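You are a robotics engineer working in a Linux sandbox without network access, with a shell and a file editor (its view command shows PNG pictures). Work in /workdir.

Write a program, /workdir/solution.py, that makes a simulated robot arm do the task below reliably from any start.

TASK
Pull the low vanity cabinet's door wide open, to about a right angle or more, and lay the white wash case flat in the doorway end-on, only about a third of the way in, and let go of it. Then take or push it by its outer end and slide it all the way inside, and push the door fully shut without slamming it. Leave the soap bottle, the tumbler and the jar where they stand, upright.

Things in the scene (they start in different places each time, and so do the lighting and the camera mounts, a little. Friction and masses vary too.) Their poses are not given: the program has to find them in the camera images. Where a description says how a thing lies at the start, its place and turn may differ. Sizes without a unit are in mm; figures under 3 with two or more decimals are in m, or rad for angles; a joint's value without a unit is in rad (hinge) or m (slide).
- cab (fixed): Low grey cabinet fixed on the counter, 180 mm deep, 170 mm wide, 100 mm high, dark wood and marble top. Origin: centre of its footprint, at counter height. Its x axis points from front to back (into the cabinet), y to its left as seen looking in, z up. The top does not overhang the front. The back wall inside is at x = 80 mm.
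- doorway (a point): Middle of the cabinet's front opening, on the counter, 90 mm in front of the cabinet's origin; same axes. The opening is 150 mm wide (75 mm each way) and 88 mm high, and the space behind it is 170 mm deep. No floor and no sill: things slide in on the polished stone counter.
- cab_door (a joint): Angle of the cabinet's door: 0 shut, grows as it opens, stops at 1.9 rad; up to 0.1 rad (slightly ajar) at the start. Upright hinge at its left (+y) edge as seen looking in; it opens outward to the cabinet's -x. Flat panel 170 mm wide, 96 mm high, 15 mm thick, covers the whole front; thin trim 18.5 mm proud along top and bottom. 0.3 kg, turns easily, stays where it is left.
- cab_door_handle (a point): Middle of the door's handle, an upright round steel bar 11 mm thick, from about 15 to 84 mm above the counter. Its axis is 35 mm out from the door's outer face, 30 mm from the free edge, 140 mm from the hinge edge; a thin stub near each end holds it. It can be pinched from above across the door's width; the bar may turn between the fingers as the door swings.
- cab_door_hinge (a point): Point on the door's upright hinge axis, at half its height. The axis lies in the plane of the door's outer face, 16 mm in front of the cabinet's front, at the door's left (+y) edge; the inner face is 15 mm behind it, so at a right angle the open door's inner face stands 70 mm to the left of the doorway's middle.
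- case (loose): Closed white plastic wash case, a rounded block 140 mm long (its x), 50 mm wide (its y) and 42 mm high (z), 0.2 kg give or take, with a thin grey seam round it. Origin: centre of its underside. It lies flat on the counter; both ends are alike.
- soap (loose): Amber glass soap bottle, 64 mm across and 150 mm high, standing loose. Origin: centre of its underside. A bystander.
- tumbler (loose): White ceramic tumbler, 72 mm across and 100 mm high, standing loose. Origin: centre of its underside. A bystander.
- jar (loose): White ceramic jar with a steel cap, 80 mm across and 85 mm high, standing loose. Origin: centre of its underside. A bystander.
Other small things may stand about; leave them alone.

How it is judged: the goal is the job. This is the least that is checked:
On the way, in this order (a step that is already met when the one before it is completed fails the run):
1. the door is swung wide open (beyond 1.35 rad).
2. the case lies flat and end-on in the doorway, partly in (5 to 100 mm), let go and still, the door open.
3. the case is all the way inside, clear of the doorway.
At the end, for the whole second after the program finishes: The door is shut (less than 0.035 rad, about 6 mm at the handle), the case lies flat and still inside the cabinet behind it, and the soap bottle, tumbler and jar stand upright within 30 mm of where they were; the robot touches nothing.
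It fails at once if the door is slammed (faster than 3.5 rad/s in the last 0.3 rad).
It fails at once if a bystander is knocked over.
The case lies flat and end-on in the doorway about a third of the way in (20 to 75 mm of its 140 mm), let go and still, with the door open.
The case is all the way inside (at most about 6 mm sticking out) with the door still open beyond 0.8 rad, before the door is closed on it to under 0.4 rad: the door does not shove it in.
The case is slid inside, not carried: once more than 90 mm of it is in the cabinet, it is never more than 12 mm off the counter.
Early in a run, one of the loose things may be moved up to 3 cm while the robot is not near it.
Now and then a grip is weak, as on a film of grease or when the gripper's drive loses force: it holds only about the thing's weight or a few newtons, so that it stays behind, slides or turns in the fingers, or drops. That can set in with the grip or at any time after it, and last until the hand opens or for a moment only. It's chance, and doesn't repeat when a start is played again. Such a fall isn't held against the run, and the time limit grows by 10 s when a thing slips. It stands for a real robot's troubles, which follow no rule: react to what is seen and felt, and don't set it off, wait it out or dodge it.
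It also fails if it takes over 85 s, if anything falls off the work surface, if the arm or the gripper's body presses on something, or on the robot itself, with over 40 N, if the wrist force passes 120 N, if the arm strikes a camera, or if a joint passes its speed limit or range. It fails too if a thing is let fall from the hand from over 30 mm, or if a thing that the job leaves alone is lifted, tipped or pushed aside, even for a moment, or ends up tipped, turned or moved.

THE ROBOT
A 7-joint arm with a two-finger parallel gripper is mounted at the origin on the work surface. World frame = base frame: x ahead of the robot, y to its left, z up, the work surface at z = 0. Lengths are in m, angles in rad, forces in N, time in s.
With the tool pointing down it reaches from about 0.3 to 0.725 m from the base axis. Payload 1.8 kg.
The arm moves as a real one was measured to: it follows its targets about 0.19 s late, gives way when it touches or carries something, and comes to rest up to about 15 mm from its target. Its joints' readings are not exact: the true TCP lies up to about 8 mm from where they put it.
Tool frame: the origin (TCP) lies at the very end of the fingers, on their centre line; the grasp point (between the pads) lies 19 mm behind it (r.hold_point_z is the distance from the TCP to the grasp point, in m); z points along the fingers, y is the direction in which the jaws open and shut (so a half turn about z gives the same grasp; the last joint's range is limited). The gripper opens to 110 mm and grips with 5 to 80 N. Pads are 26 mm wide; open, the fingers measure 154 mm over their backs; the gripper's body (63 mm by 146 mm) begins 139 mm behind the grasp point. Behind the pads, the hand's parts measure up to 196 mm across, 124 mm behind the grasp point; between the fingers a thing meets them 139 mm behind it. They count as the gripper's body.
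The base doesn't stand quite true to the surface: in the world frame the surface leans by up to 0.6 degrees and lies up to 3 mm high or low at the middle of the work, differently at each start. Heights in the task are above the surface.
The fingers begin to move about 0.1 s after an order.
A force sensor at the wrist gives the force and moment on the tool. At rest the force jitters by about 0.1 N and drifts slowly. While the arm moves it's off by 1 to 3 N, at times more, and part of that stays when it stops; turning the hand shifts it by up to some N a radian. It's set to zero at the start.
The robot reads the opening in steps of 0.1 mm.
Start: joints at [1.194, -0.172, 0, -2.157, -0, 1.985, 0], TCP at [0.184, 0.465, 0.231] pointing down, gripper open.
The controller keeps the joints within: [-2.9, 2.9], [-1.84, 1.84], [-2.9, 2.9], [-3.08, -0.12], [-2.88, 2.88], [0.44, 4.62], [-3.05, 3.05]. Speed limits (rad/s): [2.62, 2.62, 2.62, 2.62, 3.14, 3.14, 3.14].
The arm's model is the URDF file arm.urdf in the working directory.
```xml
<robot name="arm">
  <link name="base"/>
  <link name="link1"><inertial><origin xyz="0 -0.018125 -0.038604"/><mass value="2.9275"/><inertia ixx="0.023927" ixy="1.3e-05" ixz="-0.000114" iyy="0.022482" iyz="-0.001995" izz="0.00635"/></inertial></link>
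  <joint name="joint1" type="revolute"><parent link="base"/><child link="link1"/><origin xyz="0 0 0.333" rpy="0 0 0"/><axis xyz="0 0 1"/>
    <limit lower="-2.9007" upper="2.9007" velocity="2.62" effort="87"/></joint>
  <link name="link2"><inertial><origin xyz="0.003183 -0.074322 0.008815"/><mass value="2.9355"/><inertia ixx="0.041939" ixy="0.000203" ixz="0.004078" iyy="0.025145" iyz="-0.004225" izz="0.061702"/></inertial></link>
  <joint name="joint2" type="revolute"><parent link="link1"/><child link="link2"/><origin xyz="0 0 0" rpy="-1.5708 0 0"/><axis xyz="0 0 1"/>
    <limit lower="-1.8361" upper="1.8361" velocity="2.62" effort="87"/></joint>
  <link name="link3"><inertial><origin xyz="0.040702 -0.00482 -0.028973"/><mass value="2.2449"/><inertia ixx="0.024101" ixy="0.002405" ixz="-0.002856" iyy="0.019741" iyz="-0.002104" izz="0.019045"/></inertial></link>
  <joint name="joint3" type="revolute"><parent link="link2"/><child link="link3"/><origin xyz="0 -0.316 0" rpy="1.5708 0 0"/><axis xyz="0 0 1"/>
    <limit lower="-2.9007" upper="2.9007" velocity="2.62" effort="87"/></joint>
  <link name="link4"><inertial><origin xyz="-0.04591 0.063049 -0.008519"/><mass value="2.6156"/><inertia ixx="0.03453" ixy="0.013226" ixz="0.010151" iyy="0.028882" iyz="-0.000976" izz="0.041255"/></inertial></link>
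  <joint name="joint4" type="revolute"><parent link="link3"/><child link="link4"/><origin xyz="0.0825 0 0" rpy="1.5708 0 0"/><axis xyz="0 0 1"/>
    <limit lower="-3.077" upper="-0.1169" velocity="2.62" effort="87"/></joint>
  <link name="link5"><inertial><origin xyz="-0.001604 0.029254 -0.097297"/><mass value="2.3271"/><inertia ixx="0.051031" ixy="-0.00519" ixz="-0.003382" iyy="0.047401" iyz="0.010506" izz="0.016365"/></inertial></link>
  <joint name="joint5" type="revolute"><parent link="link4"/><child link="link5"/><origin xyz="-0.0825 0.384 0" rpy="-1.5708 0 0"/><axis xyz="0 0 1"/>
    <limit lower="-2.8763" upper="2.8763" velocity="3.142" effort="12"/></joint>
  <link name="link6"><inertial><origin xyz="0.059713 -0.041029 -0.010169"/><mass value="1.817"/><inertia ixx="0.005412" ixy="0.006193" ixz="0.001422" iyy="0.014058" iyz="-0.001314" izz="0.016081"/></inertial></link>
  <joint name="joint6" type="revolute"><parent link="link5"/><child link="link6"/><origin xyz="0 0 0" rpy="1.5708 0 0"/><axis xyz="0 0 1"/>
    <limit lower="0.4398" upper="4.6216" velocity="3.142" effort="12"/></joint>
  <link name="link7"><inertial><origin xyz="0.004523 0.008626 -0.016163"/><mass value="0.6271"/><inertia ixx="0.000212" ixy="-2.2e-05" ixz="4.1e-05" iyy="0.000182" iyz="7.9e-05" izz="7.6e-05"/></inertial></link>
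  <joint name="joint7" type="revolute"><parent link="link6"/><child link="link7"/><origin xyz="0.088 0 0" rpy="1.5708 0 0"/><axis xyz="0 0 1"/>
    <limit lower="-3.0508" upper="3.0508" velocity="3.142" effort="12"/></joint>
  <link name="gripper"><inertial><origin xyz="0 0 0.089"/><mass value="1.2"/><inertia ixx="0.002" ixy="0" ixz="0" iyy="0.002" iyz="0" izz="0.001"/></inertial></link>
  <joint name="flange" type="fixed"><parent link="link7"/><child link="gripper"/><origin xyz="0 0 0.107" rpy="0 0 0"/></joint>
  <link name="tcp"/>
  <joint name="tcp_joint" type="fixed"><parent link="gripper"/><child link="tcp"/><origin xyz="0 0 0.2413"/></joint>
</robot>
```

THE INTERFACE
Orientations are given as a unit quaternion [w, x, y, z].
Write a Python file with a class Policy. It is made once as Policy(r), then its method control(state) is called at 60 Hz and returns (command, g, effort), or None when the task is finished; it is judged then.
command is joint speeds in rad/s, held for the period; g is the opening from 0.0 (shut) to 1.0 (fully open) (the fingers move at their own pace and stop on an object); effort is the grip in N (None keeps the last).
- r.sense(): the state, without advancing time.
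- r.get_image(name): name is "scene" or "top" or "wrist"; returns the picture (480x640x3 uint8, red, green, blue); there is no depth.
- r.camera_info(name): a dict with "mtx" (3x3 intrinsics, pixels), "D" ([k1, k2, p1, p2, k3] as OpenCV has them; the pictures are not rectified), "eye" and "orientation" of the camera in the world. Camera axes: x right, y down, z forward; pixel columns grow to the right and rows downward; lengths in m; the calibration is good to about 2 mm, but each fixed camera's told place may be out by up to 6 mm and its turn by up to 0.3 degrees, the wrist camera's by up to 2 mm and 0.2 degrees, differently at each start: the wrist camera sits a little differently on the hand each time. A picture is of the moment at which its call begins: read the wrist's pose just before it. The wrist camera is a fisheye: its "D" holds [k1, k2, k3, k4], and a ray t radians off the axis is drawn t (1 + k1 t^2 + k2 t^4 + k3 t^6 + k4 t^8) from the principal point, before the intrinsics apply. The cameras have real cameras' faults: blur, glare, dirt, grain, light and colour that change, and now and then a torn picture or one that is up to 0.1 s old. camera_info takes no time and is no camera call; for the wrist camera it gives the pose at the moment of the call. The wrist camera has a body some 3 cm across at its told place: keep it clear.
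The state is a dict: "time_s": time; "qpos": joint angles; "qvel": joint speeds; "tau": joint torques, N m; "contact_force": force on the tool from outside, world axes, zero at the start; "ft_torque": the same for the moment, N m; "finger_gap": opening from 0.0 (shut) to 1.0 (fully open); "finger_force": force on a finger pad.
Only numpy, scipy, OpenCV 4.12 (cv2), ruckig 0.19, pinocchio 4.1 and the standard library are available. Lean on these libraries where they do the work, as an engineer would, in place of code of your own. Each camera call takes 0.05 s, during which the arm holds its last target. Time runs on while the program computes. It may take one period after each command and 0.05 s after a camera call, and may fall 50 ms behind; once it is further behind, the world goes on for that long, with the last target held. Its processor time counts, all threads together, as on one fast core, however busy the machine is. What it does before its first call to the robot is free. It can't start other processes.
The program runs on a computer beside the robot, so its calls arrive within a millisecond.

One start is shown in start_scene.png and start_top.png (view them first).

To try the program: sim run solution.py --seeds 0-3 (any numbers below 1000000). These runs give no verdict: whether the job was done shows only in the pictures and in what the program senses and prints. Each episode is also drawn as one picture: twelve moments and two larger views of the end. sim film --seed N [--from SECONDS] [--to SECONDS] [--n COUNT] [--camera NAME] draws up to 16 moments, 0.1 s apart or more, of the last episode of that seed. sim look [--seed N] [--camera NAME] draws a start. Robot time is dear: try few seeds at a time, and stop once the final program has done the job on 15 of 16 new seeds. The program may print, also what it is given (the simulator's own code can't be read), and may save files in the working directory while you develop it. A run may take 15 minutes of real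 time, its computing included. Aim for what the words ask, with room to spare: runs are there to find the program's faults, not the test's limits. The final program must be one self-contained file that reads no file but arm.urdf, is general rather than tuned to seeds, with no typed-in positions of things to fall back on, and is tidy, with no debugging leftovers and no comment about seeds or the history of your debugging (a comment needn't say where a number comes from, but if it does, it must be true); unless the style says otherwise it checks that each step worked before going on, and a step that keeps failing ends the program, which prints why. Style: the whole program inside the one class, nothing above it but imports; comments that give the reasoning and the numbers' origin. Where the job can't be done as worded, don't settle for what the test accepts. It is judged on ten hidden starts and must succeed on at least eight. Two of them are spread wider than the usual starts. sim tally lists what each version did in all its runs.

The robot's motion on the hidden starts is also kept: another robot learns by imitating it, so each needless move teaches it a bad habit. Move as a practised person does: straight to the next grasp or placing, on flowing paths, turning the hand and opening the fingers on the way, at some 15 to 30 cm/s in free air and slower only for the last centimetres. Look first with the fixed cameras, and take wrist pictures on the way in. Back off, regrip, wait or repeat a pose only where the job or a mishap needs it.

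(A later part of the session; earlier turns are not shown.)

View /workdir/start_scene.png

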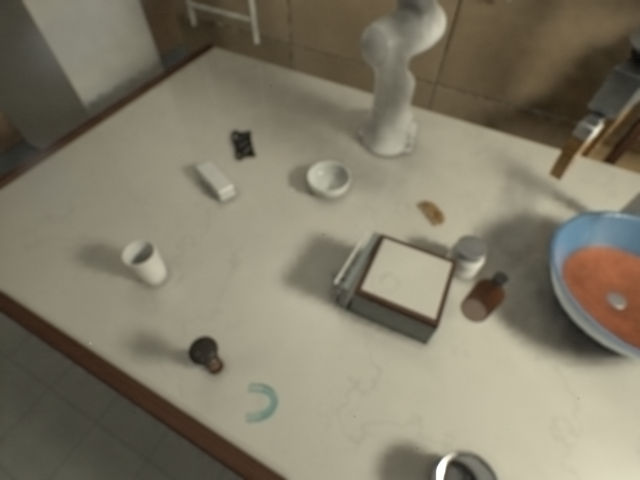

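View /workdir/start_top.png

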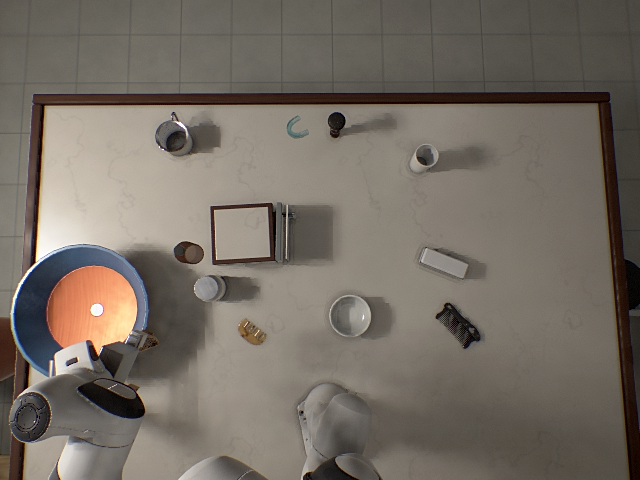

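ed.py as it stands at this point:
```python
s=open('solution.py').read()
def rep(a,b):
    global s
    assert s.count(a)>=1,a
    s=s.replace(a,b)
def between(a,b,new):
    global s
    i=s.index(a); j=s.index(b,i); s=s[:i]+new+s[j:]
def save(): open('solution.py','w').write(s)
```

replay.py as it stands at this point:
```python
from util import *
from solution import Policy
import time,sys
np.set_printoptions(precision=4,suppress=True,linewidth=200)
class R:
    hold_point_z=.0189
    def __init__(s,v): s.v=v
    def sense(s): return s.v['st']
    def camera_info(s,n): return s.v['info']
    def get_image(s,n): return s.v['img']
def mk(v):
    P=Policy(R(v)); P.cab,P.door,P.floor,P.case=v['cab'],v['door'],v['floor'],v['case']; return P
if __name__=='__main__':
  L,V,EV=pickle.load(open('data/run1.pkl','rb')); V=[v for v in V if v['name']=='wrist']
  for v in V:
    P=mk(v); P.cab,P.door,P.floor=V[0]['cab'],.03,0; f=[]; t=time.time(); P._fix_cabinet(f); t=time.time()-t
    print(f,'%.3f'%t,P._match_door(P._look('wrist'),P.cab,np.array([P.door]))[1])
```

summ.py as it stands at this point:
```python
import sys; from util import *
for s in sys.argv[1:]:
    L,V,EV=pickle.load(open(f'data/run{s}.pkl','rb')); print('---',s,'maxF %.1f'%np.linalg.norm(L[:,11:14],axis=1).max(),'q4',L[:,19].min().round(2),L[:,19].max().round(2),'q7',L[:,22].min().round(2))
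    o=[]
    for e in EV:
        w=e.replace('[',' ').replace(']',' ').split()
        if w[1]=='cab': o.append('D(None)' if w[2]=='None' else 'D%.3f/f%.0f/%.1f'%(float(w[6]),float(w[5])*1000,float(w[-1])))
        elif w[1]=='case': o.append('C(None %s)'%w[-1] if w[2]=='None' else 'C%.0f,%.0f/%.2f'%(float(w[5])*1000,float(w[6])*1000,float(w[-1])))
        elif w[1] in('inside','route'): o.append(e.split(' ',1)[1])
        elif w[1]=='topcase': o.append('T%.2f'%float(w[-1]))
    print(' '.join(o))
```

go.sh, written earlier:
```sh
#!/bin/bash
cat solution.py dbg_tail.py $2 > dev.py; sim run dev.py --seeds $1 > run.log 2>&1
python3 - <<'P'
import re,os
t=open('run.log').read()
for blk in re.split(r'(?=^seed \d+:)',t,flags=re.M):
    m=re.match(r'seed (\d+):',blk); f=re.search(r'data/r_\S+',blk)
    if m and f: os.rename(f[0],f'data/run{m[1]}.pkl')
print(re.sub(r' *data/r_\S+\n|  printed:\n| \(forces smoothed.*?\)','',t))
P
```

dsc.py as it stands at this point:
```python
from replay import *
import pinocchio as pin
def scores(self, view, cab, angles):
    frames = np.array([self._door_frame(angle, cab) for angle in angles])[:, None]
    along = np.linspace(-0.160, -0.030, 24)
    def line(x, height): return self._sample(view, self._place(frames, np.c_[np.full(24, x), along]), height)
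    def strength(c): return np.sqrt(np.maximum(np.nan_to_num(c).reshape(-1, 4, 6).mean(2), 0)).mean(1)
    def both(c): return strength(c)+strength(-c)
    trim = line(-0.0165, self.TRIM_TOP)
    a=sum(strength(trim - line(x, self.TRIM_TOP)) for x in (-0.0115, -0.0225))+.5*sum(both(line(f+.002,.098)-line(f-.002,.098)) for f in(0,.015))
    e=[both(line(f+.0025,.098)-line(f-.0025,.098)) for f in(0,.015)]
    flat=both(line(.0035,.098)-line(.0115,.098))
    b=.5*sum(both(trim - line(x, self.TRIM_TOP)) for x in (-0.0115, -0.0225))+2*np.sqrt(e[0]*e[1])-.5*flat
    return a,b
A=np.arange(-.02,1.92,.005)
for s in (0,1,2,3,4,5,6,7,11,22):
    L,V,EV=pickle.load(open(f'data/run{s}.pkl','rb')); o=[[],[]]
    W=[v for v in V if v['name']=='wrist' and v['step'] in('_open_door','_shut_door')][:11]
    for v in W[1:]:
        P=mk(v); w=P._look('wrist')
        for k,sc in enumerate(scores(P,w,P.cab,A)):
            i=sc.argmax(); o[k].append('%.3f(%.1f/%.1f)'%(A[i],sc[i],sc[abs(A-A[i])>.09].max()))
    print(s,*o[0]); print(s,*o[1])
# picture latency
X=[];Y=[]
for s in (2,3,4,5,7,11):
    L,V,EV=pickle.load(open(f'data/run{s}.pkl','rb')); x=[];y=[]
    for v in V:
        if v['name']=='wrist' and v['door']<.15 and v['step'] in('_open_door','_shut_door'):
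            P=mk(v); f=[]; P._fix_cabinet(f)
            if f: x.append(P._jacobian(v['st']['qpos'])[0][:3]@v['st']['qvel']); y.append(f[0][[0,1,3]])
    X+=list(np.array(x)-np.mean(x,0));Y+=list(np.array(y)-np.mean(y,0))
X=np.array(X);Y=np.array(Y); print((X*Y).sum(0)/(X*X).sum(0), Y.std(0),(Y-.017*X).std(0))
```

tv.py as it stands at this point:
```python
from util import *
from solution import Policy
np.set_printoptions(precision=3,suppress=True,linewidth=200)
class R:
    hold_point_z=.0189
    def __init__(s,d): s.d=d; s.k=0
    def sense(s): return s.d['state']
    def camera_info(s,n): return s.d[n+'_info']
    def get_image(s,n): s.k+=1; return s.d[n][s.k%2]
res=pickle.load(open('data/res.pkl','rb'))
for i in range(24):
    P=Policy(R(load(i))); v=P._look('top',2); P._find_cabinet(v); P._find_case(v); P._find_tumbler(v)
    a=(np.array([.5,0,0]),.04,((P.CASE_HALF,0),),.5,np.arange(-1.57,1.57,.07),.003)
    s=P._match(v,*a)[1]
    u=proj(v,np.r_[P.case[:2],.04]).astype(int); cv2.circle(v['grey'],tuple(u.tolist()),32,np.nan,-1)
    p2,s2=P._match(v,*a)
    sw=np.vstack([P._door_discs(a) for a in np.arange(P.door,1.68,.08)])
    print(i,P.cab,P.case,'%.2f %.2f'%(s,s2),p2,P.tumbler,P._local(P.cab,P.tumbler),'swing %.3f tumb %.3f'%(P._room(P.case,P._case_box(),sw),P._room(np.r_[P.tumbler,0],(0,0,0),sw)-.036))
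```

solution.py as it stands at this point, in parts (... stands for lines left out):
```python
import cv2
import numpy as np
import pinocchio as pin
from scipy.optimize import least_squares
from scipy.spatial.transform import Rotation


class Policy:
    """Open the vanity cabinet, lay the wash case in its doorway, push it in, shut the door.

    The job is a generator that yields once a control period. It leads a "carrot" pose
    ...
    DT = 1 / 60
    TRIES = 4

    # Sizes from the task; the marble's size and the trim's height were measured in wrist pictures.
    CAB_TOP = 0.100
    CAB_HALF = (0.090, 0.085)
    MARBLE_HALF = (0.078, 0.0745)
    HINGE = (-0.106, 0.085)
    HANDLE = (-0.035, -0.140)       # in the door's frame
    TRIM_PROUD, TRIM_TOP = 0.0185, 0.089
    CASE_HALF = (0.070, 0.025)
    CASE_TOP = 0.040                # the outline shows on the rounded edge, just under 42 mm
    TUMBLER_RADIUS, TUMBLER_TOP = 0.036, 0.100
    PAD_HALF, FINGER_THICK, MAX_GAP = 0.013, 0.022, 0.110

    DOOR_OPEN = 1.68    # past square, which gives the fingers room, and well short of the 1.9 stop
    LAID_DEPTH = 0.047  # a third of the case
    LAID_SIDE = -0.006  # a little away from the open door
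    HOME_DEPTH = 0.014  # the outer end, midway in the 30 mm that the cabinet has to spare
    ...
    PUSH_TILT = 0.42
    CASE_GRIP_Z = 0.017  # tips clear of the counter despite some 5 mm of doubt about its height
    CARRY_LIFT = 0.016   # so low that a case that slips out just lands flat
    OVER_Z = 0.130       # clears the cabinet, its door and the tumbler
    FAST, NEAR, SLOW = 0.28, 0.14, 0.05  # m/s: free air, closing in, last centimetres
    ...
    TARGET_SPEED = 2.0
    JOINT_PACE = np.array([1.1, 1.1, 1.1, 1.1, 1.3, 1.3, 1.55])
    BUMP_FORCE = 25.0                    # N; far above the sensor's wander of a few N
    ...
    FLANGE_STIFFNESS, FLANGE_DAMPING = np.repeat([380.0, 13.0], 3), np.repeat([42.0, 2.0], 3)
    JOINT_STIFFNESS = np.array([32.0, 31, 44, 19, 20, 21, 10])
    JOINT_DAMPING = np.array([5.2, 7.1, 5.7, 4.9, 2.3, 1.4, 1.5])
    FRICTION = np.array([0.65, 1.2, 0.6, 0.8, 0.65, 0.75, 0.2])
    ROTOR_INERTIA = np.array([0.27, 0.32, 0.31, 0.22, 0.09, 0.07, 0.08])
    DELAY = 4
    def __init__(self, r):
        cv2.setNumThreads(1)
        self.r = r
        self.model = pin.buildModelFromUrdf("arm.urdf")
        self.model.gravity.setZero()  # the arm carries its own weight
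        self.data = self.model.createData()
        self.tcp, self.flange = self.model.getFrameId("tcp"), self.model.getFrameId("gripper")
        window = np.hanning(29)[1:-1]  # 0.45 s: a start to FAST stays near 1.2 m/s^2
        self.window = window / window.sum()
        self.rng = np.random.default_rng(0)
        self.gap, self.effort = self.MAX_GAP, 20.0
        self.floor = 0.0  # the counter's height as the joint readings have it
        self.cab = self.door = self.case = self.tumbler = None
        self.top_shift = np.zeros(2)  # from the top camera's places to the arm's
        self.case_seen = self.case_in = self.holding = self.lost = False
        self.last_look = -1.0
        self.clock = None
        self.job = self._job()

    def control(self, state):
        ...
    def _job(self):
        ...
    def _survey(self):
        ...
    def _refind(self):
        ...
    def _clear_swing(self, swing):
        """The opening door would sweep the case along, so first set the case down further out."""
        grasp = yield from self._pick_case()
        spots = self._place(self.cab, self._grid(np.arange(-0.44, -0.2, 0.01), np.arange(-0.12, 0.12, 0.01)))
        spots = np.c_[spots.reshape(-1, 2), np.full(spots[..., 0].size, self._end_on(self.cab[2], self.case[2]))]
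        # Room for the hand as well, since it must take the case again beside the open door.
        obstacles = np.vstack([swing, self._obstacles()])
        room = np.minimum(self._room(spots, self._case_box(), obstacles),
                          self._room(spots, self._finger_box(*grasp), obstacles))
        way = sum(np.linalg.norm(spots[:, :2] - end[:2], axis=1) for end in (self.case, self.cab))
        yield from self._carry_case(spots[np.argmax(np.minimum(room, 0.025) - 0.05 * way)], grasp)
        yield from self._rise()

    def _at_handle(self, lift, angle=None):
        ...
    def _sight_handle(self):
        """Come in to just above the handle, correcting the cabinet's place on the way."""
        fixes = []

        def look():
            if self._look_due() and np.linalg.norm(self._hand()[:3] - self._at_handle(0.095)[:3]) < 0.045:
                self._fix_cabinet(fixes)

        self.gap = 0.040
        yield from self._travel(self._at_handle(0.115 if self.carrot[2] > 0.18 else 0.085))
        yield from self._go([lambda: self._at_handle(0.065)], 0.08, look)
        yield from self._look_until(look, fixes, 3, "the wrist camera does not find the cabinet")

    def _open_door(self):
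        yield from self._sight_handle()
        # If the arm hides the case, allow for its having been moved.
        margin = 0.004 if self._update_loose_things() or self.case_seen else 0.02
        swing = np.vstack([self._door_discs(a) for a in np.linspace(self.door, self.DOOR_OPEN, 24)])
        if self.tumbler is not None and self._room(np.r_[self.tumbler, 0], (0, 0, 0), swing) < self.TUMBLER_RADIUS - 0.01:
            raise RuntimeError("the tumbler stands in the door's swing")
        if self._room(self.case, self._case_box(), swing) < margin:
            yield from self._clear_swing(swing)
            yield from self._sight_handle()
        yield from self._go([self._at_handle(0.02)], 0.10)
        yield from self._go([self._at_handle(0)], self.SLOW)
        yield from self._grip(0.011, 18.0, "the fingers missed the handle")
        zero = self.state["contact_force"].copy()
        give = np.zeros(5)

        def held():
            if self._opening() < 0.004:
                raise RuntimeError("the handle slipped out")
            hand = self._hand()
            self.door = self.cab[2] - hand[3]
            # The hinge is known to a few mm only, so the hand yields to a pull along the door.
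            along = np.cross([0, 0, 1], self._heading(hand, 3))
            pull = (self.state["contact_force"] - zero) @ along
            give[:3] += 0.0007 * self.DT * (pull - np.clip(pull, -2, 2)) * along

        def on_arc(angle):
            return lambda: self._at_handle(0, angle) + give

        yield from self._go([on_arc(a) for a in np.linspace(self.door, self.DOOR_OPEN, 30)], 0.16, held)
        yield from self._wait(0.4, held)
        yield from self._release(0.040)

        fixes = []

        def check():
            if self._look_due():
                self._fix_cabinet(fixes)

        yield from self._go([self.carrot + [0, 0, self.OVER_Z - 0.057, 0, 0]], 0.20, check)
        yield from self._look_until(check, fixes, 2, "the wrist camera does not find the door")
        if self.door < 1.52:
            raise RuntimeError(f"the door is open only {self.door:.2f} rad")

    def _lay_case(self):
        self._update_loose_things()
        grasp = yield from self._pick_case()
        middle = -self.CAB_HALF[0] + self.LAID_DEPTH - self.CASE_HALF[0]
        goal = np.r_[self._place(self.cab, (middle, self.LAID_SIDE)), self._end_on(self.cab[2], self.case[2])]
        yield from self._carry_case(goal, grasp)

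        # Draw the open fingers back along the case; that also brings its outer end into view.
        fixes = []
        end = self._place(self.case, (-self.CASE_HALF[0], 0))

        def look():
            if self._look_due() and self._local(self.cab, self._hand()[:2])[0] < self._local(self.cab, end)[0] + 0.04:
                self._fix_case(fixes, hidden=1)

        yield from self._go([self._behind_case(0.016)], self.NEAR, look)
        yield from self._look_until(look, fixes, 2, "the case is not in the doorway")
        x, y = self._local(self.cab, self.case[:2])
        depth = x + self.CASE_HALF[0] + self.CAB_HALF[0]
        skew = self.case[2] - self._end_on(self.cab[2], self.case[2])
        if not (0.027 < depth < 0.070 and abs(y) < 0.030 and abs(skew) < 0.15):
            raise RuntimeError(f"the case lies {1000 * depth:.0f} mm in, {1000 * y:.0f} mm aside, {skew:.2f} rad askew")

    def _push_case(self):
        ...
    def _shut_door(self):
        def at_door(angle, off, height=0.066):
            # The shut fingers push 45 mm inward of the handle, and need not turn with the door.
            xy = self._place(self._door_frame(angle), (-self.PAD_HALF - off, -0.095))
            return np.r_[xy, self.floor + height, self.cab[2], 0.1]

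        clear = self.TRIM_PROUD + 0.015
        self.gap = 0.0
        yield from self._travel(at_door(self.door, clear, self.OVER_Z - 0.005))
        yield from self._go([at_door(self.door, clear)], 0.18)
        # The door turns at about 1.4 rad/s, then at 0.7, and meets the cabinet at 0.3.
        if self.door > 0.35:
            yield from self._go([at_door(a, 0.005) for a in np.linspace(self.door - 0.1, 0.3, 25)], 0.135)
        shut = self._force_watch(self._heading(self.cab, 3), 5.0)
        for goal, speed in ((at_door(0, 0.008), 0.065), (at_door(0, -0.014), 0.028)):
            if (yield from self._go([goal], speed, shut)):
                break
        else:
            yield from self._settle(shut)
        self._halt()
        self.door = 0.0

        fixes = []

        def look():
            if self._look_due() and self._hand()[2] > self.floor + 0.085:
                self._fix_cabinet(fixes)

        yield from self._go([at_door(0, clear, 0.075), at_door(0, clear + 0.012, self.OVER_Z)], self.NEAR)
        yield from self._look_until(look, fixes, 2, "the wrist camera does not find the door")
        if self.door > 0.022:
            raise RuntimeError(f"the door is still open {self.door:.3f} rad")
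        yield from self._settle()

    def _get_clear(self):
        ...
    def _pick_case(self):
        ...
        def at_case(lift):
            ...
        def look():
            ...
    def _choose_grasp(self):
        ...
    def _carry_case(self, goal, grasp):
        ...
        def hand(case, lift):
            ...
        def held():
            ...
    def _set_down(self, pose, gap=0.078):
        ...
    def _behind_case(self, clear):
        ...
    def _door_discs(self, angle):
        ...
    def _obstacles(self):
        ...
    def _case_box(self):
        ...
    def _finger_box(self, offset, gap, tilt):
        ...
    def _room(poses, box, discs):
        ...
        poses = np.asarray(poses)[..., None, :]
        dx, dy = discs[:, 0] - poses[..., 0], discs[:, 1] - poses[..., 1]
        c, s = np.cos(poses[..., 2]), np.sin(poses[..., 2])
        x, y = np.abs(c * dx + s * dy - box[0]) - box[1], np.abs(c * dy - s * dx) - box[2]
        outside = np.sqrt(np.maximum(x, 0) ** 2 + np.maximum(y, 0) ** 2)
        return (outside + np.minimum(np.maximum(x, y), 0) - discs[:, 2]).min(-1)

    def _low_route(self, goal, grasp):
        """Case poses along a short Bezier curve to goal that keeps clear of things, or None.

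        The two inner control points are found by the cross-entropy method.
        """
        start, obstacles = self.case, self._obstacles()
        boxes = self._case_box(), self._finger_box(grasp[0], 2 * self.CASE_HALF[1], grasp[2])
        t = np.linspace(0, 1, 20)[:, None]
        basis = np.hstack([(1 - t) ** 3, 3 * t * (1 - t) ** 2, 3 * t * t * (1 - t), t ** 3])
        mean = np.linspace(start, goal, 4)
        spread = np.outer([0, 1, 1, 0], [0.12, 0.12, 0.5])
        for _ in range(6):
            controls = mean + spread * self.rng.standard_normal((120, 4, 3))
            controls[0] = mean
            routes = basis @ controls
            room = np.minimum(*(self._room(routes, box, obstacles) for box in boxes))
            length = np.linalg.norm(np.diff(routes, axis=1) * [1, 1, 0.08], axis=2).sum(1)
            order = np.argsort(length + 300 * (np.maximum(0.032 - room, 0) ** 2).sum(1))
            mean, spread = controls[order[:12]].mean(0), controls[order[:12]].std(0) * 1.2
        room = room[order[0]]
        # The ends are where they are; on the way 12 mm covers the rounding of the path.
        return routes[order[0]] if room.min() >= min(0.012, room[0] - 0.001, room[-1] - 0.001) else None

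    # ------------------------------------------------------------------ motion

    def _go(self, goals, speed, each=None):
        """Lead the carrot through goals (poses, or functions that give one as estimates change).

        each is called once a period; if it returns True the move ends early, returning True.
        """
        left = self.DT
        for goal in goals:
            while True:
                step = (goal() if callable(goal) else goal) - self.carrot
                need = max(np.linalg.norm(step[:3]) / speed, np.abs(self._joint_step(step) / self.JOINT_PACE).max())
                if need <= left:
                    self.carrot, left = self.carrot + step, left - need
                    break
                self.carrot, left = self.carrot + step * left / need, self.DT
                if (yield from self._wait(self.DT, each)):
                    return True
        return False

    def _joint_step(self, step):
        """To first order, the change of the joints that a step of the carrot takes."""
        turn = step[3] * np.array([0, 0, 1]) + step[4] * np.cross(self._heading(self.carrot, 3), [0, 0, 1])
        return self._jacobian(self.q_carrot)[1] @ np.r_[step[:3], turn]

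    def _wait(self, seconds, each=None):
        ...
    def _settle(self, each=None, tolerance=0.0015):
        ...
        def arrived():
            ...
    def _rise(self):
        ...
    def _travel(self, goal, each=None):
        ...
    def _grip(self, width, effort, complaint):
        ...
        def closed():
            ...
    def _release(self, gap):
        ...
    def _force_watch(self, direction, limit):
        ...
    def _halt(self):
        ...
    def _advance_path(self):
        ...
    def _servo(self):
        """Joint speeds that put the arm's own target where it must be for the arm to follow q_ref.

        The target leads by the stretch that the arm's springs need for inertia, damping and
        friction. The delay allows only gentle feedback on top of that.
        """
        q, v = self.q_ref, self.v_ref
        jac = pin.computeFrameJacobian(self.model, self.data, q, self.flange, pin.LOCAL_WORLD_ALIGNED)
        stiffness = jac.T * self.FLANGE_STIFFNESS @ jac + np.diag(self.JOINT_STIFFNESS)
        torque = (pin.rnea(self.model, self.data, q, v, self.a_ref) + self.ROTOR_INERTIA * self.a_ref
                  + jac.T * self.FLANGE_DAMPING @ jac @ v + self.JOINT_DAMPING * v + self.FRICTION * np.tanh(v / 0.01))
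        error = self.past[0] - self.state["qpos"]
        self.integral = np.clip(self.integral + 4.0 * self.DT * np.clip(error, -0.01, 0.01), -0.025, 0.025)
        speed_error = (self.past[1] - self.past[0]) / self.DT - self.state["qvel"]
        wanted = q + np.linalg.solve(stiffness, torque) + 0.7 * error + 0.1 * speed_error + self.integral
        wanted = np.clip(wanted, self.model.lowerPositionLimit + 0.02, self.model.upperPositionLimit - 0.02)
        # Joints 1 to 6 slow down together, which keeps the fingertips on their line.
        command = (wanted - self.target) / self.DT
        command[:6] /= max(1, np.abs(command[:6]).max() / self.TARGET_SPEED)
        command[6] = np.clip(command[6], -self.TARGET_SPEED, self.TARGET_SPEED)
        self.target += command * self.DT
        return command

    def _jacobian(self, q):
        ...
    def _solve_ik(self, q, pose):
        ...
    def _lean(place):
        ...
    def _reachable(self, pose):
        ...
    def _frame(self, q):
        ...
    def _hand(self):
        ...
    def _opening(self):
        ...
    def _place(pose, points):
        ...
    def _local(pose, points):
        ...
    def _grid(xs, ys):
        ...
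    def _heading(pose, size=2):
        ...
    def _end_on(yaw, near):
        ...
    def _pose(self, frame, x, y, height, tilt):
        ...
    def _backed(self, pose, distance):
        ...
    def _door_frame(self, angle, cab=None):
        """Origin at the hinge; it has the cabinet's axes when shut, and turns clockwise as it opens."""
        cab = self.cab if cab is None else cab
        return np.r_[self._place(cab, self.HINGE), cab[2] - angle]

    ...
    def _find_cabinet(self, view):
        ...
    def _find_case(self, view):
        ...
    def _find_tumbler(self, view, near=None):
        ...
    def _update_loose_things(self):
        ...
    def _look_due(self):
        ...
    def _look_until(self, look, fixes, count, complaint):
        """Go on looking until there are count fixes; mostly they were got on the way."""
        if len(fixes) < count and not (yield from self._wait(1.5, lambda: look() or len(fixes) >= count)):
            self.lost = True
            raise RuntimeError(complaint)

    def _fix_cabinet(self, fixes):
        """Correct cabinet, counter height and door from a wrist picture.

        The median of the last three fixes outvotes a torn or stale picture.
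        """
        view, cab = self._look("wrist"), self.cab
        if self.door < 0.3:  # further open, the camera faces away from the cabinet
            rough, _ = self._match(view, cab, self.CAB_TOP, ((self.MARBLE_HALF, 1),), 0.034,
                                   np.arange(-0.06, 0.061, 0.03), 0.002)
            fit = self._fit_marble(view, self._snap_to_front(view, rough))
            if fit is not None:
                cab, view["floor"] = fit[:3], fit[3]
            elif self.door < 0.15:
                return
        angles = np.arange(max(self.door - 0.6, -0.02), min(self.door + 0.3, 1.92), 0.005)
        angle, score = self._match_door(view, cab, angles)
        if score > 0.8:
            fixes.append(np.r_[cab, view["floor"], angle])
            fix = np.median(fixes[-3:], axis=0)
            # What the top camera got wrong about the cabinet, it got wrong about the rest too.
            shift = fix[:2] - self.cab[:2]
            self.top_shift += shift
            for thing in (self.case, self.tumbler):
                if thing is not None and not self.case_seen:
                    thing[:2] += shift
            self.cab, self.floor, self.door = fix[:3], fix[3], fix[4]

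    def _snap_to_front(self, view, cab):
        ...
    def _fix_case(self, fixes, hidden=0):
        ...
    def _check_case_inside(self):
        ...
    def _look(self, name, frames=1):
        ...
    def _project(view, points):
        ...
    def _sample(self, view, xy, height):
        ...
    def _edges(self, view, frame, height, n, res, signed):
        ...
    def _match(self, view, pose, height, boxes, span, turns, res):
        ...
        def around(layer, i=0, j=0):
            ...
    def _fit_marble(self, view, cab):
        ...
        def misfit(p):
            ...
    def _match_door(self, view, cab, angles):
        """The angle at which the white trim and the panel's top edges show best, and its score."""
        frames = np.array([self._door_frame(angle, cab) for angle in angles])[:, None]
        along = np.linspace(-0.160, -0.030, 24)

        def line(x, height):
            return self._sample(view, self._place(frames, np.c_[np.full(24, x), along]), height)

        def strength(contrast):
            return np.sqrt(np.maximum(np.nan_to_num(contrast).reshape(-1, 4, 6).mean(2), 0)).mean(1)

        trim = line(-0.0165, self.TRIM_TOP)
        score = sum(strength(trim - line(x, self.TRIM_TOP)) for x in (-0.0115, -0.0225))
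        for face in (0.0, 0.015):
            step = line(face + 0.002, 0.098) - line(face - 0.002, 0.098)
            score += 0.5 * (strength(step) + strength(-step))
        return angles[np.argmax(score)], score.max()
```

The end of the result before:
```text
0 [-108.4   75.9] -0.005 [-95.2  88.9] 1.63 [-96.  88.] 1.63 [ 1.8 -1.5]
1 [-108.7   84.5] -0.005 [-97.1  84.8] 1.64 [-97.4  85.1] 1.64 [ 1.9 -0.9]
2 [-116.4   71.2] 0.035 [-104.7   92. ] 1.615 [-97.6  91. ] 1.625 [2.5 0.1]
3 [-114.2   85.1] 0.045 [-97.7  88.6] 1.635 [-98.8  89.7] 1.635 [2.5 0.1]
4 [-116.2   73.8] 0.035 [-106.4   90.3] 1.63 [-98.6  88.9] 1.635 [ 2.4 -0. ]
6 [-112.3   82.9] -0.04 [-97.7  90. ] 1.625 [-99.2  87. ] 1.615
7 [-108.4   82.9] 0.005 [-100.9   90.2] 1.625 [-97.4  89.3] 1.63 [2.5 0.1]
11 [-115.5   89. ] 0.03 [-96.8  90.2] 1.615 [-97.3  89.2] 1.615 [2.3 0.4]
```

```bash
cd /workdir; python3 - <<'E'
from ed import *
rep("    HANDLE = (","    PIVOT = (-0.1005, 0.083)        # what the door turns about, going by wrist pictures of it open\n    HANDLE = (")
rep("        return np.r_[self._place(cab, self.HINGE), cab[2] - angle]","""        turned = np.r_[self._place(cab, self.PIVOT), cab[2] - angle]
        return np.r_[self._place(turned, np.subtract(self.HINGE, self.PIVOT)), turned[2]]""")
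save()
s=open('dsc.py').read()
s=s.replace("return a,b","return a,b,(a+b)/2").replace("o=[[],[]]","o=[[],[],[]]").replace("print(s,*o[0]); print(s,*o[1])","print(s,*o[0]); print(s,*o[1]); print(s,*o[2]); print()").replace("P=mk(v); w=P._look('wrist')","P=mk(v); P._fix_cabinet([]); w=P._look('wrist')")
open('dsc.py','w').write(s[:s.index('# picture')])
E
python3 dsc.py
```

```text
0 0.085(2.5/0.8) 0.085(2.5/0.8) 1.620(1.2/0.4) 1.630(1.3/0.4) 1.610(1.7/0.6) 0.010(2.5/0.7) 0.005(2.5/0.7) 0.010(2.4/0.6) 0.005(2.5/0.7)
0 0.075(2.0/1.1) 0.080(2.0/1.1) 1.645(1.0/0.6) 1.635(1.0/0.6) 1.610(1.2/0.7) 0.020(1.8/1.0) 0.005(2.0/1.0) 0.010(1.7/0.9) 0.005(1.9/1.1)
0 0.085(2.2/0.9) 0.085(2.2/0.9) 1.640(1.1/0.5) 1.635(1.1/0.5) 1.610(1.4/0.6) 0.015(2.1/0.8) 0.005(2.2/0.8) 0.010(2.1/0.8) 0.005(2.2/0.8)

1 0.035(2.5/1.0) 0.030(2.6/0.8) 1.605(2.5/1.0) 1.610(2.6/0.9) 1.600(2.4/0.9) 0.100(2.6/0.8) 0.100(2.7/0.9) 0.080(2.6/0.8) 0.085(2.7/0.9) 0.080(2.6/0.8)
1 0.030(2.2/1.1) 0.035(2.3/1.2) 1.610(2.0/1.2) 1.615(2.0/1.2) 1.605(1.9/1.2) 0.100(2.3/1.3) 0.105(2.5/1.4) 0.085(2.3/1.3) 0.080(2.5/1.3) 0.080(2.3/1.2)
1 0.030(2.4/1.1) 0.035(2.4/1.0) 1.605(2.2/1.1) 1.605(2.3/1.0) 1.600(2.2/1.1) 0.100(2.5/1.1) 0.100(2.6/1.1) 0.080(2.4/1.0) 0.080(2.6/1.0) 0.080(2.5/1.0)

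2 0.060(2.1/0.5) 0.060(2.0/0.5) 1.655(0.8/0.7) 1.660(0.7/0.6) 1.670(0.9/0.6) 1.670(0.9/0.6) 0.005(2.3/0.6) 0.010(2.3/0.6)
2 0.060(1.7/0.9) 0.060(1.6/0.9) 1.615(1.1/0.6) 1.610(1.0/0.5) 1.635(1.3/0.6) 1.635(1.2/0.6) 0.000(1.7/0.9) 0.010(1.7/0.8)
2 0.060(1.9/0.6) 0.060(1.8/0.7) 1.655(0.8/0.6) 1.660(0.8/0.6) 1.670(0.9/0.6) 1.655(0.9/0.6) 0.000(2.0/0.7) 0.010(2.0/0.7)

3 0.010(2.4/0.6) 0.010(2.4/0.6) 1.660(1.0/0.8) 1.645(1.0/0.7) 0.010(2.7/0.7) 0.010(2.6/0.6)
3 0.010(2.3/1.1) 0.010(2.4/1.1) 1.625(1.5/0.7) 1.610(1.3/0.6) 0.015(2.2/1.0) 0.015(2.2/1.0)
3 0.010(2.3/0.8) 0.010(2.4/0.9) 1.650(1.0/0.8) 1.645(1.1/0.7) 0.015(2.5/0.8) 0.015(2.4/0.8)

4 0.060(2.1/0.6) 0.065(2.1/0.6) 1.575(0.9/0.7) 1.655(0.8/0.7) 0.010(2.5/0.6) 0.010(2.4/0.6)
4 0.055(2.1/0.9) 0.040(1.9/1.0) 1.620(1.4/0.7) 1.615(1.4/0.6) 0.010(2.0/0.9) 0.015(2.0/0.9)
4 0.055(2.1/0.7) 0.070(1.9/0.8) 1.615(0.9/0.7) 1.605(0.9/0.6) 0.010(2.3/0.7) 0.010(2.2/0.8)

5 0.005(3.1/0.9) 0.005(3.1/0.9) 0.010(3.2/0.8) 0.010(3.2/0.9)
5 0.005(3.0/1.5) 0.005(2.9/1.5) 0.025(2.4/1.2) 0.010(2.6/1.3)
5 0.005(3.0/1.2) 0.005(3.0/1.1) 0.010(2.7/1.1) 0.010(2.9/1.1)

6 0.105(1.2/0.5) 0.105(1.2/0.5) 0.105(1.3/0.6) 1.595(0.8/0.5) 1.595(0.7/0.5) 1.600(0.7/0.5) 1.630(0.8/0.6) 1.635(0.8/0.5) 1.635(0.8/0.5) 1.635(0.8/0.6)
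6 0.075(1.1/0.7) 0.100(1.2/0.7) 0.085(1.3/0.7) 1.630(1.1/0.7) 1.635(1.0/0.6) 1.620(0.9/0.6) 1.635(0.9/0.8) 1.635(1.0/0.6) 1.635(0.9/0.7) 1.635(1.0/0.7)
6 0.105(1.1/0.6) 0.100(1.2/0.6) 0.110(1.2/0.7) 1.600(0.8/0.6) 1.595(0.7/0.5) 1.600(0.8/0.5) 1.635(0.9/0.7) 1.635(0.9/0.6) 1.635(0.8/0.6) 1.635(0.9/0.6)

7 0.030(2.3/0.6) 0.030(2.2/0.6) 1.545(0.9/0.7) 1.525(0.8/0.7) 0.010(2.5/0.6) 0.010(2.4/0.6)
7 0.025(2.0/1.0) 0.025(1.9/1.0) 1.630(1.2/0.8) 1.605(1.1/0.7) 0.005(1.9/0.9) 0.010(1.9/0.8)
7 0.025(2.1/0.8) 0.030(2.0/0.7) 1.605(0.9/0.7) 1.605(0.8/0.6) 0.010(2.2/0.8) 0.010(2.2/0.7)

11 0.020(2.3/0.6) 0.015(2.4/0.6) 0.015(2.3/0.6) 1.565(1.1/0.5) 1.560(0.9/0.5) 1.565(0.9/0.6) 0.010(2.4/0.6) 0.010(2.3/0.6)
11 0.010(2.2/1.0) 0.010(2.3/1.0) 0.010(2.2/1.0) 1.635(1.1/0.9) 1.625(1.2/0.8) 1.620(1.2/0.8) 0.005(1.8/0.9) 0.015(2.0/0.9)
11 0.015(2.2/0.8) 0.015(2.3/0.8) 0.015(2.2/0.8) 1.565(0.9/0.6) 1.625(0.9/0.8) 1.630(0.9/0.7) 0.005(2.1/0.7) 0.010(2.2/0.7)

22 0.050(2.8/0.7) 0.055(2.9/0.8) 0.055(2.8/0.8) 0.010(2.8/0.8) 0.005(2.8/0.8)
22 0.050(2.6/1.3) 0.055(2.6/1.3) 0.050(2.6/1.3) 0.010(2.3/1.3) 0.005(2.4/1.3)
22 0.050(2.7/1.0) 0.055(2.7/1.0) 0.050(2.7/1.0) 0.010(2.6/1.0) 0.005(2.6/1.0)
```

```bash
cd /workdir; python3 - <<'E'
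from ed import *
rep("from scipy.optimize import least_squares\n","from scipy import ndimage, sparse\nfrom scipy.optimize import least_squares\n")
rep("        self.rng = np.random.default_rng(0)\n","")
between("    def _low_route","    # ------------------------------------------------------------------ motion",'''    def _low_route(self, goal, grasp):
        """Case poses along a short way to goal, just above the counter, or None if there is none.

        A shortest path on a grid of poses, where tight places cost more, is then pulled smooth.
        """
        obstacles = self._obstacles()
        boxes = self._case_box(), self._finger_box(grasp[0], 2 * self.CASE_HALF[1], grasp[2])

        def room(poses):
            return np.minimum(*(self._room(poses, box, obstacles) for box in boxes))

        # The grid lies in the goal's frame and stays near the two ends; a yaw step moves
        # the case's ends about as far as a step of place does.
        cell = np.array([0.012, 0.012, 0.15])
        start = np.round(np.r_[self._local(goal, self.case[:2]), self.case[2] - goal[2]] / cell).astype(int)
        low, high = np.minimum(start, 0) - [9, 4, 2], np.maximum(start, 0) + [2, 4, 2]
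        steps = np.stack(np.meshgrid(*map(np.arange, low, high + 1), indexing="ij"), -1) * cell
        poses = np.concatenate([self._place(goal, steps[..., :2]), goal[2] + steps[..., 2:]], -1)
        toll = 1 + (np.maximum(0.032 - room(poses), 0) / 0.008) ** 3
        node = np.arange(toll.size).reshape(toll.shape)
        links = []
        for move in np.argwhere(np.ones((3, 3, 3)))[14:] - 1:  # one of each pair of opposite moves
            here, there = (tuple(slice(max(-d, 0), n - max(d, 0)) for d, n in zip(way, toll.shape)) for way in (move, -move))
            links.append(np.stack([np.linalg.norm(move) * (toll[here] + toll[there]), node[here], node[there]]).reshape(3, -1))
        cost, tails, heads = np.hstack(links)
        graph = sparse.csr_matrix((cost, (tails.astype(int), heads.astype(int))), shape=(node.size,) * 2)
        _, onward = sparse.csgraph.dijkstra(graph, directed=False, indices=node[tuple(-low)], return_predecessors=True)
        chain = [node[tuple(start - low)]]
        while onward[chain[-1]] >= 0:
            chain.append(onward[chain[-1]])
        route = np.vstack([self.case, poses.reshape(-1, 3)[chain[1:-1]], goal])

        least = np.minimum(room(route), 0.028) - 0.002
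        for _ in range(40):
            smooth = ndimage.uniform_filter1d(route, 3, axis=0)
            fine = room(smooth) >= least
            fine[[0, -1]] = False
            route[fine] = smooth[fine]
        # The ends are where they are; on the way, 12 mm covers the rounding of the path.
        free = room(route)
        return route if free.min() >= min(0.012, free[0] - 0.002, free[-1] - 0.002) else None

''')
rep("np.arange(-0.12, 0.12, 0.01)","np.arange(-0.12, 0.07, 0.01)")
between("        trim = line(-0.0165","        return angles[np.argmax",'''        def either(contrast):
            return strength(contrast) + strength(-contrast)

        trim = [line(-0.0165, self.TRIM_TOP) - line(x, self.TRIM_TOP) for x in (-0.0115, -0.0225)]
        edges = [either(line(face + 0.0022, 0.098) - line(face - 0.0022, 0.098)) for face in (0.0, 0.015)]
        # Near shut, the white trim stands out against the cabinet's shadow. Further open it can
        # vanish against the counter, and the panel's top, an even grey band, counts for more.
        near_shut = sum(map(strength, trim)) + sum(edges) / 2
        further = (sum(map(either, trim)) - either(line(0.0035, 0.098) - line(0.0115, 0.098))) / 2 + 2 * np.sqrt(edges[0] * edges[1])
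        score = np.where(angles < 0.3, near_shut, further)
''')
rep("        if score > 0.8:","        if score > 0.75:")
rep('''        yield from self._wait(0.4, held)
''','''        yield from self._wait(0.42, held)
        self._halt()  # takes the strain off, so that the hand does not jump when it lets go
''')
between("        fixes = []\n\n        def check","    def _lay_case",'''        # The bar has stayed between the pads; pictures on the way up confirm where the door is.
        fixes = []

        def look():
            if self._look_due():
                self._fix_cabinet(fixes)

        yield from self._go([self.carrot + [0, 0, self.OVER_Z - 0.057, 0, 0]], 0.20, look)
        if self.door < 1.5:
            raise RuntimeError(f"the door is open only {self.door:.2f} rad")

''')
between('''        if len(fixes) < count and not''','''            self.lost = True''','''        if len(fixes) < count:
            yield from self._wait(1.2, lambda: look() or len(fixes) >= count)
        if not fixes:
''')
rep("self.door > 0.022","self.door > 0.025")
save()
E
cat > tplan.py <<'E'
from replay import *
res=pickle.load(open('data/res.pkl','rb'))
import subprocess,re
rows=[l for l in subprocess.run(['python3','tv.py'],capture_output=True,text=True).stdout.splitlines()]
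P=Policy(R(None)); ims=[]
for l in rows:
    g=[np.array(x.split(),float) for x in re.findall(r'\[(.*?)\]',l)]; P.cab,P.case,P.tumbler=g[0],g[1],g[3]; P.door=1.68
    P.case[2]=P._end_on(P.case[2],P.cab[2]); goal=np.r_[P._place(P.cab,(-.113,-.006)),P.cab[2]]
    t=time.time(); r=P._low_route(goal,(0,.078,.2)); t=time.time()-t
    im=np.full((330,300,3),255,'u1'); px=lambda p:(np.stack([(.25-p[...,1])*400,(.9-p[...,0])*400],-1)).round().astype(int)
    for d in P._obstacles(): cv2.circle(im,tuple(px(d[:2]).tolist()),int(d[2]*400),(0,0,0),-1)
    cv2.circle(im,tuple(px(np.array([.285,-.055])).tolist()),25,(200,200,0),1)
    if r is not None:
        for p in r[::3]: cv2.polylines(im,[px(P._place(p,np.array([[1,1],[1,-1],[-1,-1],[-1,1]])*P.CASE_HALF))],True,(255,160,160))
        cv2.polylines(im,[px(r)],False,(0,0,255))
    cv2.putText(im,'%s %.2fs %s'%(l[:2],t,'None' if r is None else '%.3f'%P._room(r,P._case_box(),P._obstacles()).min()),(5,300),0,.5,(0,0,0)); ims.append(im)
cv2.imwrite('m.png',np.vstack([np.hstack(ims[i:i+6]) for i in range(0,24,6)]))
E
OMP_NUM_THREADS=1 python3 tplan.py
```

View /workdir/m.png

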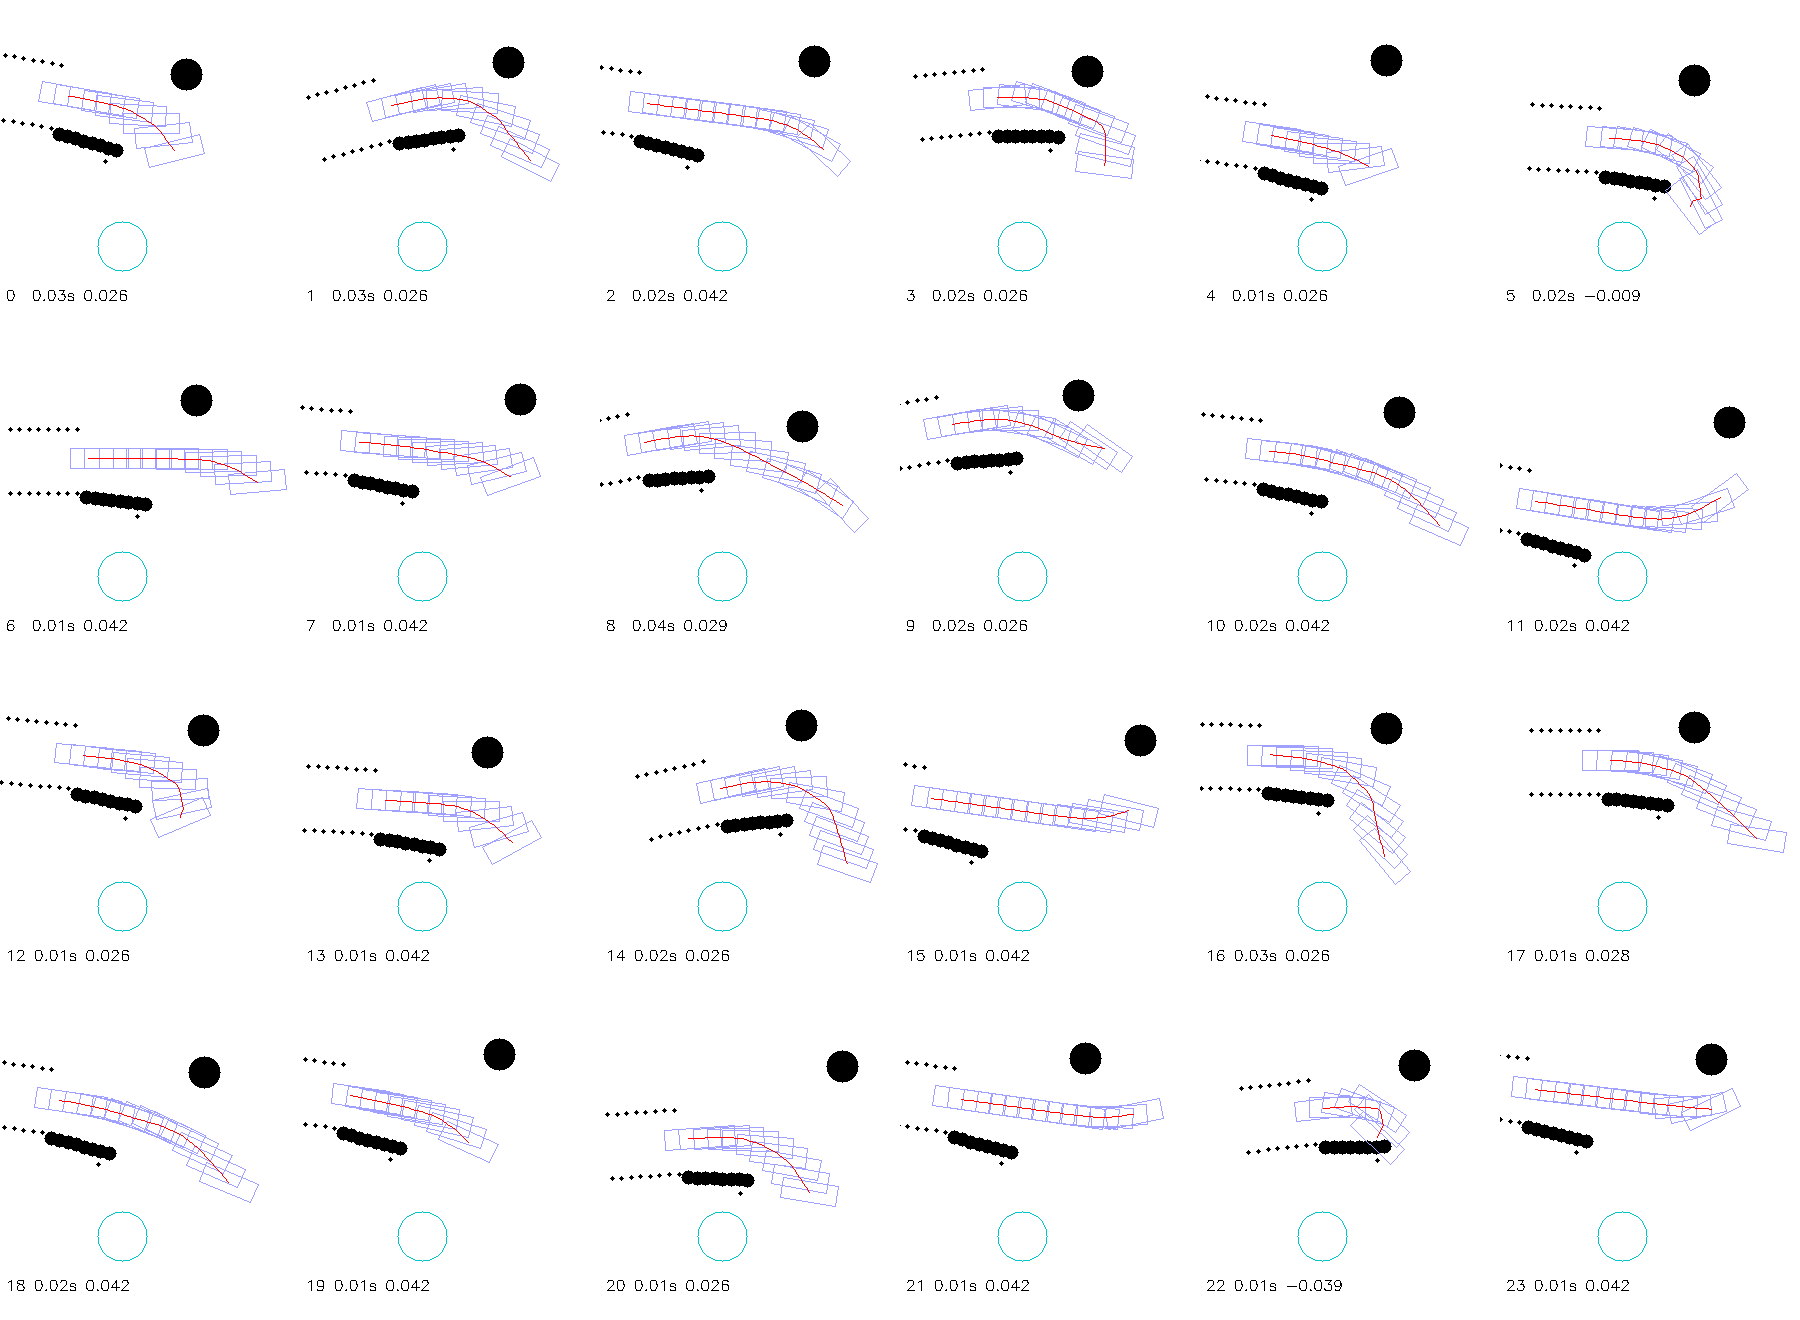

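```bash
cd /workdir; python3 - <<'E'
from ed import *
between("        # The ends are where they are","    # -----",'''        # The ends are where they are; away from them, 12 mm covers the rounding of the path.
        free, gain = room(route), 0.003 * np.arange(len(route)) - 0.003
        return route if np.all(free >= np.minimum(0.012, np.minimum(free[0] + gain, free[-1] + gain[::-1]))) else None

''')
rep("lowerPositionLimit + 0.02, self.model.upperPositionLimit - 0.02","lowerPositionLimit + 0.04, self.model.upperPositionLimit - 0.04")
save()
E
./go.sh 3-3; ./go.sh 6-6; ./go.sh 8-10; ./go.sh 12-14; python3 summ.py 3 6 8 9 10 12 13 14
```

```text
seed 3: ran (31.99 s, 0.39 s of it while the program computed)
  peaks: {'wrist_N': 7.04, 'joint_speed': 0.51}
    10.7 s, laying the case in the doorway: the case slipped out
    Done: the case is inside and the door is shut.
seed 3 drawn, picture: /workdir/pics/film_39_3.png
1 run

seed 6: ran (22.27 s, 0.23 s of it while the program computed)
  peaks: {'wrist_N': 7.43, 'joint_speed': 0.5}
    Done: the case is inside and the door is shut.
seed 6 drawn, picture: /workdir/pics/film_40_6.png
1 run

seed 8: ran (22.45 s, 0.25 s of it while the program computed)
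  peaks: {'wrist_N': 6.03, 'joint_speed': 0.43}
    Done: the case is inside and the door is shut.
seed 9: ran (22.46 s, 0.26 s of it while the program computed)
  peaks: {'wrist_N': 5.42, 'joint_speed': 0.51}
    Done: the case is inside and the door is shut.
seed 10: ran (22.41 s, 0.24 s of it while the program computed)
  peaks: {'wrist_N': 5.45, 'joint_speed': 0.52}
    Done: the case is inside and the door is shut.
seed 8 drawn, picture: /workdir/pics/film_43_8.png
seed 9 drawn, picture: /workdir/pics/film_43_9.png
seed 10 drawn, picture: /workdir/pics/film_43_10.png
3 run

seed 12: ran (22.17 s, 0.24 s of it while the program computed)
  peaks: {'wrist_N': 7.32, 'joint_speed': 0.53}
    Done: the case is inside and the door is shut.
seed 13: ran (22.03 s, 0.27 s of it while the program computed)
  peaks: {'wrist_N': 6.86, 'joint_speed': 0.51}
    Done: the case is inside and the door is shut.
seed 14: ran (21.96 s, 0.28 s of it while the program computed)
  peaks: {'wrist_N': 7.15, 'joint_speed': 0.55}
    Done: the case is inside and the door is shut.
seed 12 drawn, picture: /workdir/pics/film_46_12.png
seed 13 drawn, picture: /workdir/pics/film_46_13.png
seed 14 drawn, picture: /workdir/pics/film_46_14.png
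3 run

--- 3 maxF 14.4 q4 -2.7 -1.38 q7 -2.2
D0.000/f-2/1.7 D0.010/f-3/2.4 D0.010/f-3/2.5 T0.86 D1.685/f-3/1.6 D1.685/f-3/1.6 T0.30 C-366,179/0.78 C-367,176/0.90 C-367,174/0.93 route [0.    0.078 0.2  ] None T0.89 C-360,186/0.46 C-361,187/0.90 C-362,187/0.90 route [0.    0.078 0.2  ] 0.0261 C-115,-6/0.46 C-116,-6/0.50 inside 0.8942 [-0.085 -0.004] D0.010/f-3/2.6 D0.010/f-4/2.6
--- 6 maxF 10.8 q4 -2.54 -1.33 q7 -2.44
D0.100/f2/0.8 D0.105/f1/1.2 D0.105/f1/1.3 T0.68 D1.670/f1/1.4 D1.665/f1/1.4 T0.72 C-536,44/0.36 C-538,41/0.79 C-539,39/0.68 route [0.    0.078 0.2  ] 0.042 C-120,-7/0.47 C-119,-6/0.54 inside 0.6418 [-0.076  0.004] D0.010/f0/1.8 D0.010/f-0/1.7
--- 8 maxF 13.4 q4 -2.37 -1.53 q7 -2.16
D0.085/f-2/1.5 D0.090/f-3/2.1 D0.095/f-3/2.0 T0.92 D1.690/f-3/1.5 D1.685/f-3/1.4 T0.89 C-562,235/0.53 C-563,237/0.94 C-564,239/0.97 route [0.    0.078 0.2  ] 0.0304 C-113,-5/0.48 C-112,-4/0.50 inside 0.7737 [-0.085 -0.004] D0.010/f-4/2.4 D0.010/f-4/2.3
--- 9 maxF 5.0 q4 -2.23 -1.29 q7 -2.14
D0.070/f-2/1.4 D0.075/f-4/2.0 D0.075/f-4/2.1 T0.69 D1.690/f-4/1.4 D1.690/f-4/1.4 T0.87 C-468,109/0.49 C-469,110/0.91 C-469,111/0.96 route [0.    0.078 0.2  ] 0.0094 C-113,-6/0.51 C-113,-6/0.52 inside 0.8167 [-0.083 -0.007] D0.010/f-4/2.4 D0.010/f-5/2.3
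--- 10 maxF 13.6 q4 -2.57 -1.72 q7 -2.16
D0.045/f1/1.6 D0.050/f-2/2.2 D0.050/f-2/2.1 T0.94 D1.680/f-2/1.4 D1.680/f-2/1.4 T0.88 C-565,133/0.36 C-568,135/0.95 C-571,137/0.94 route [0.    0.078 0.2  ] 0.042 C-115,-5/0.51 C-117,-4/0.51 inside 0.7298 [-0.081  0.007] D0.005/f-2/2.4 D0.010/f-3/2.4
--- 12 maxF 9.7 q4 -2.33 -1.4 q7 -2.58
D0.035/f3/1.9 D0.040/f0/2.7 D0.040/f0/2.7 T0.81 D1.704/f0/2.1 D1.704/f0/2.1 T0.26 C-364,150/0.80 C-364,150/0.89 C-364,150/0.80 route [0.    0.078 0.2  ] 0.026 C-115,-5/0.42 C-114,-4/0.37 inside 0.8903 [-0.075 -0.003] D0.015/f0/3.0 D0.015/f-0/3.0
--- 13 maxF 9.7 q4 -2.68 -1.92 q7 -2.83
D0.000/f-0/1.5 D0.005/f-2/2.3 D0.005/f-2/2.2 T0.62 D1.692/f-2/1.3 D1.688/f-2/1.3 T0.91 C-458,96/1.00 C-458,96/0.99 C-458,97/0.99 route [0.    0.078 0.2  ] 0.0417 C-115,-7/0.49 C-131,-6/0.58 inside 0.8195 [-0.083 -0.006] D0.010/f-2/2.3 D0.010/f-3/2.3
--- 14 maxF 14.5 q4 -2.38 -1.5 q7 -2.4
D0.060/f-2/1.0 D0.070/f-2/2.3 D0.070/f-2/2.2 T0.92 D1.700/f-2/1.4 D1.700/f-2/1.5 T0.26 C-379,235/0.71 C-381,235/1.03 C-382,236/1.02 route [0.    0.078 0.2  ] 0.026 C-115,-6/0.49 C-127,-5/0.54 inside 0.7791 [-0.077 -0.013] D0.015/f-3/2.6 D0.015/f-3/2.5
```

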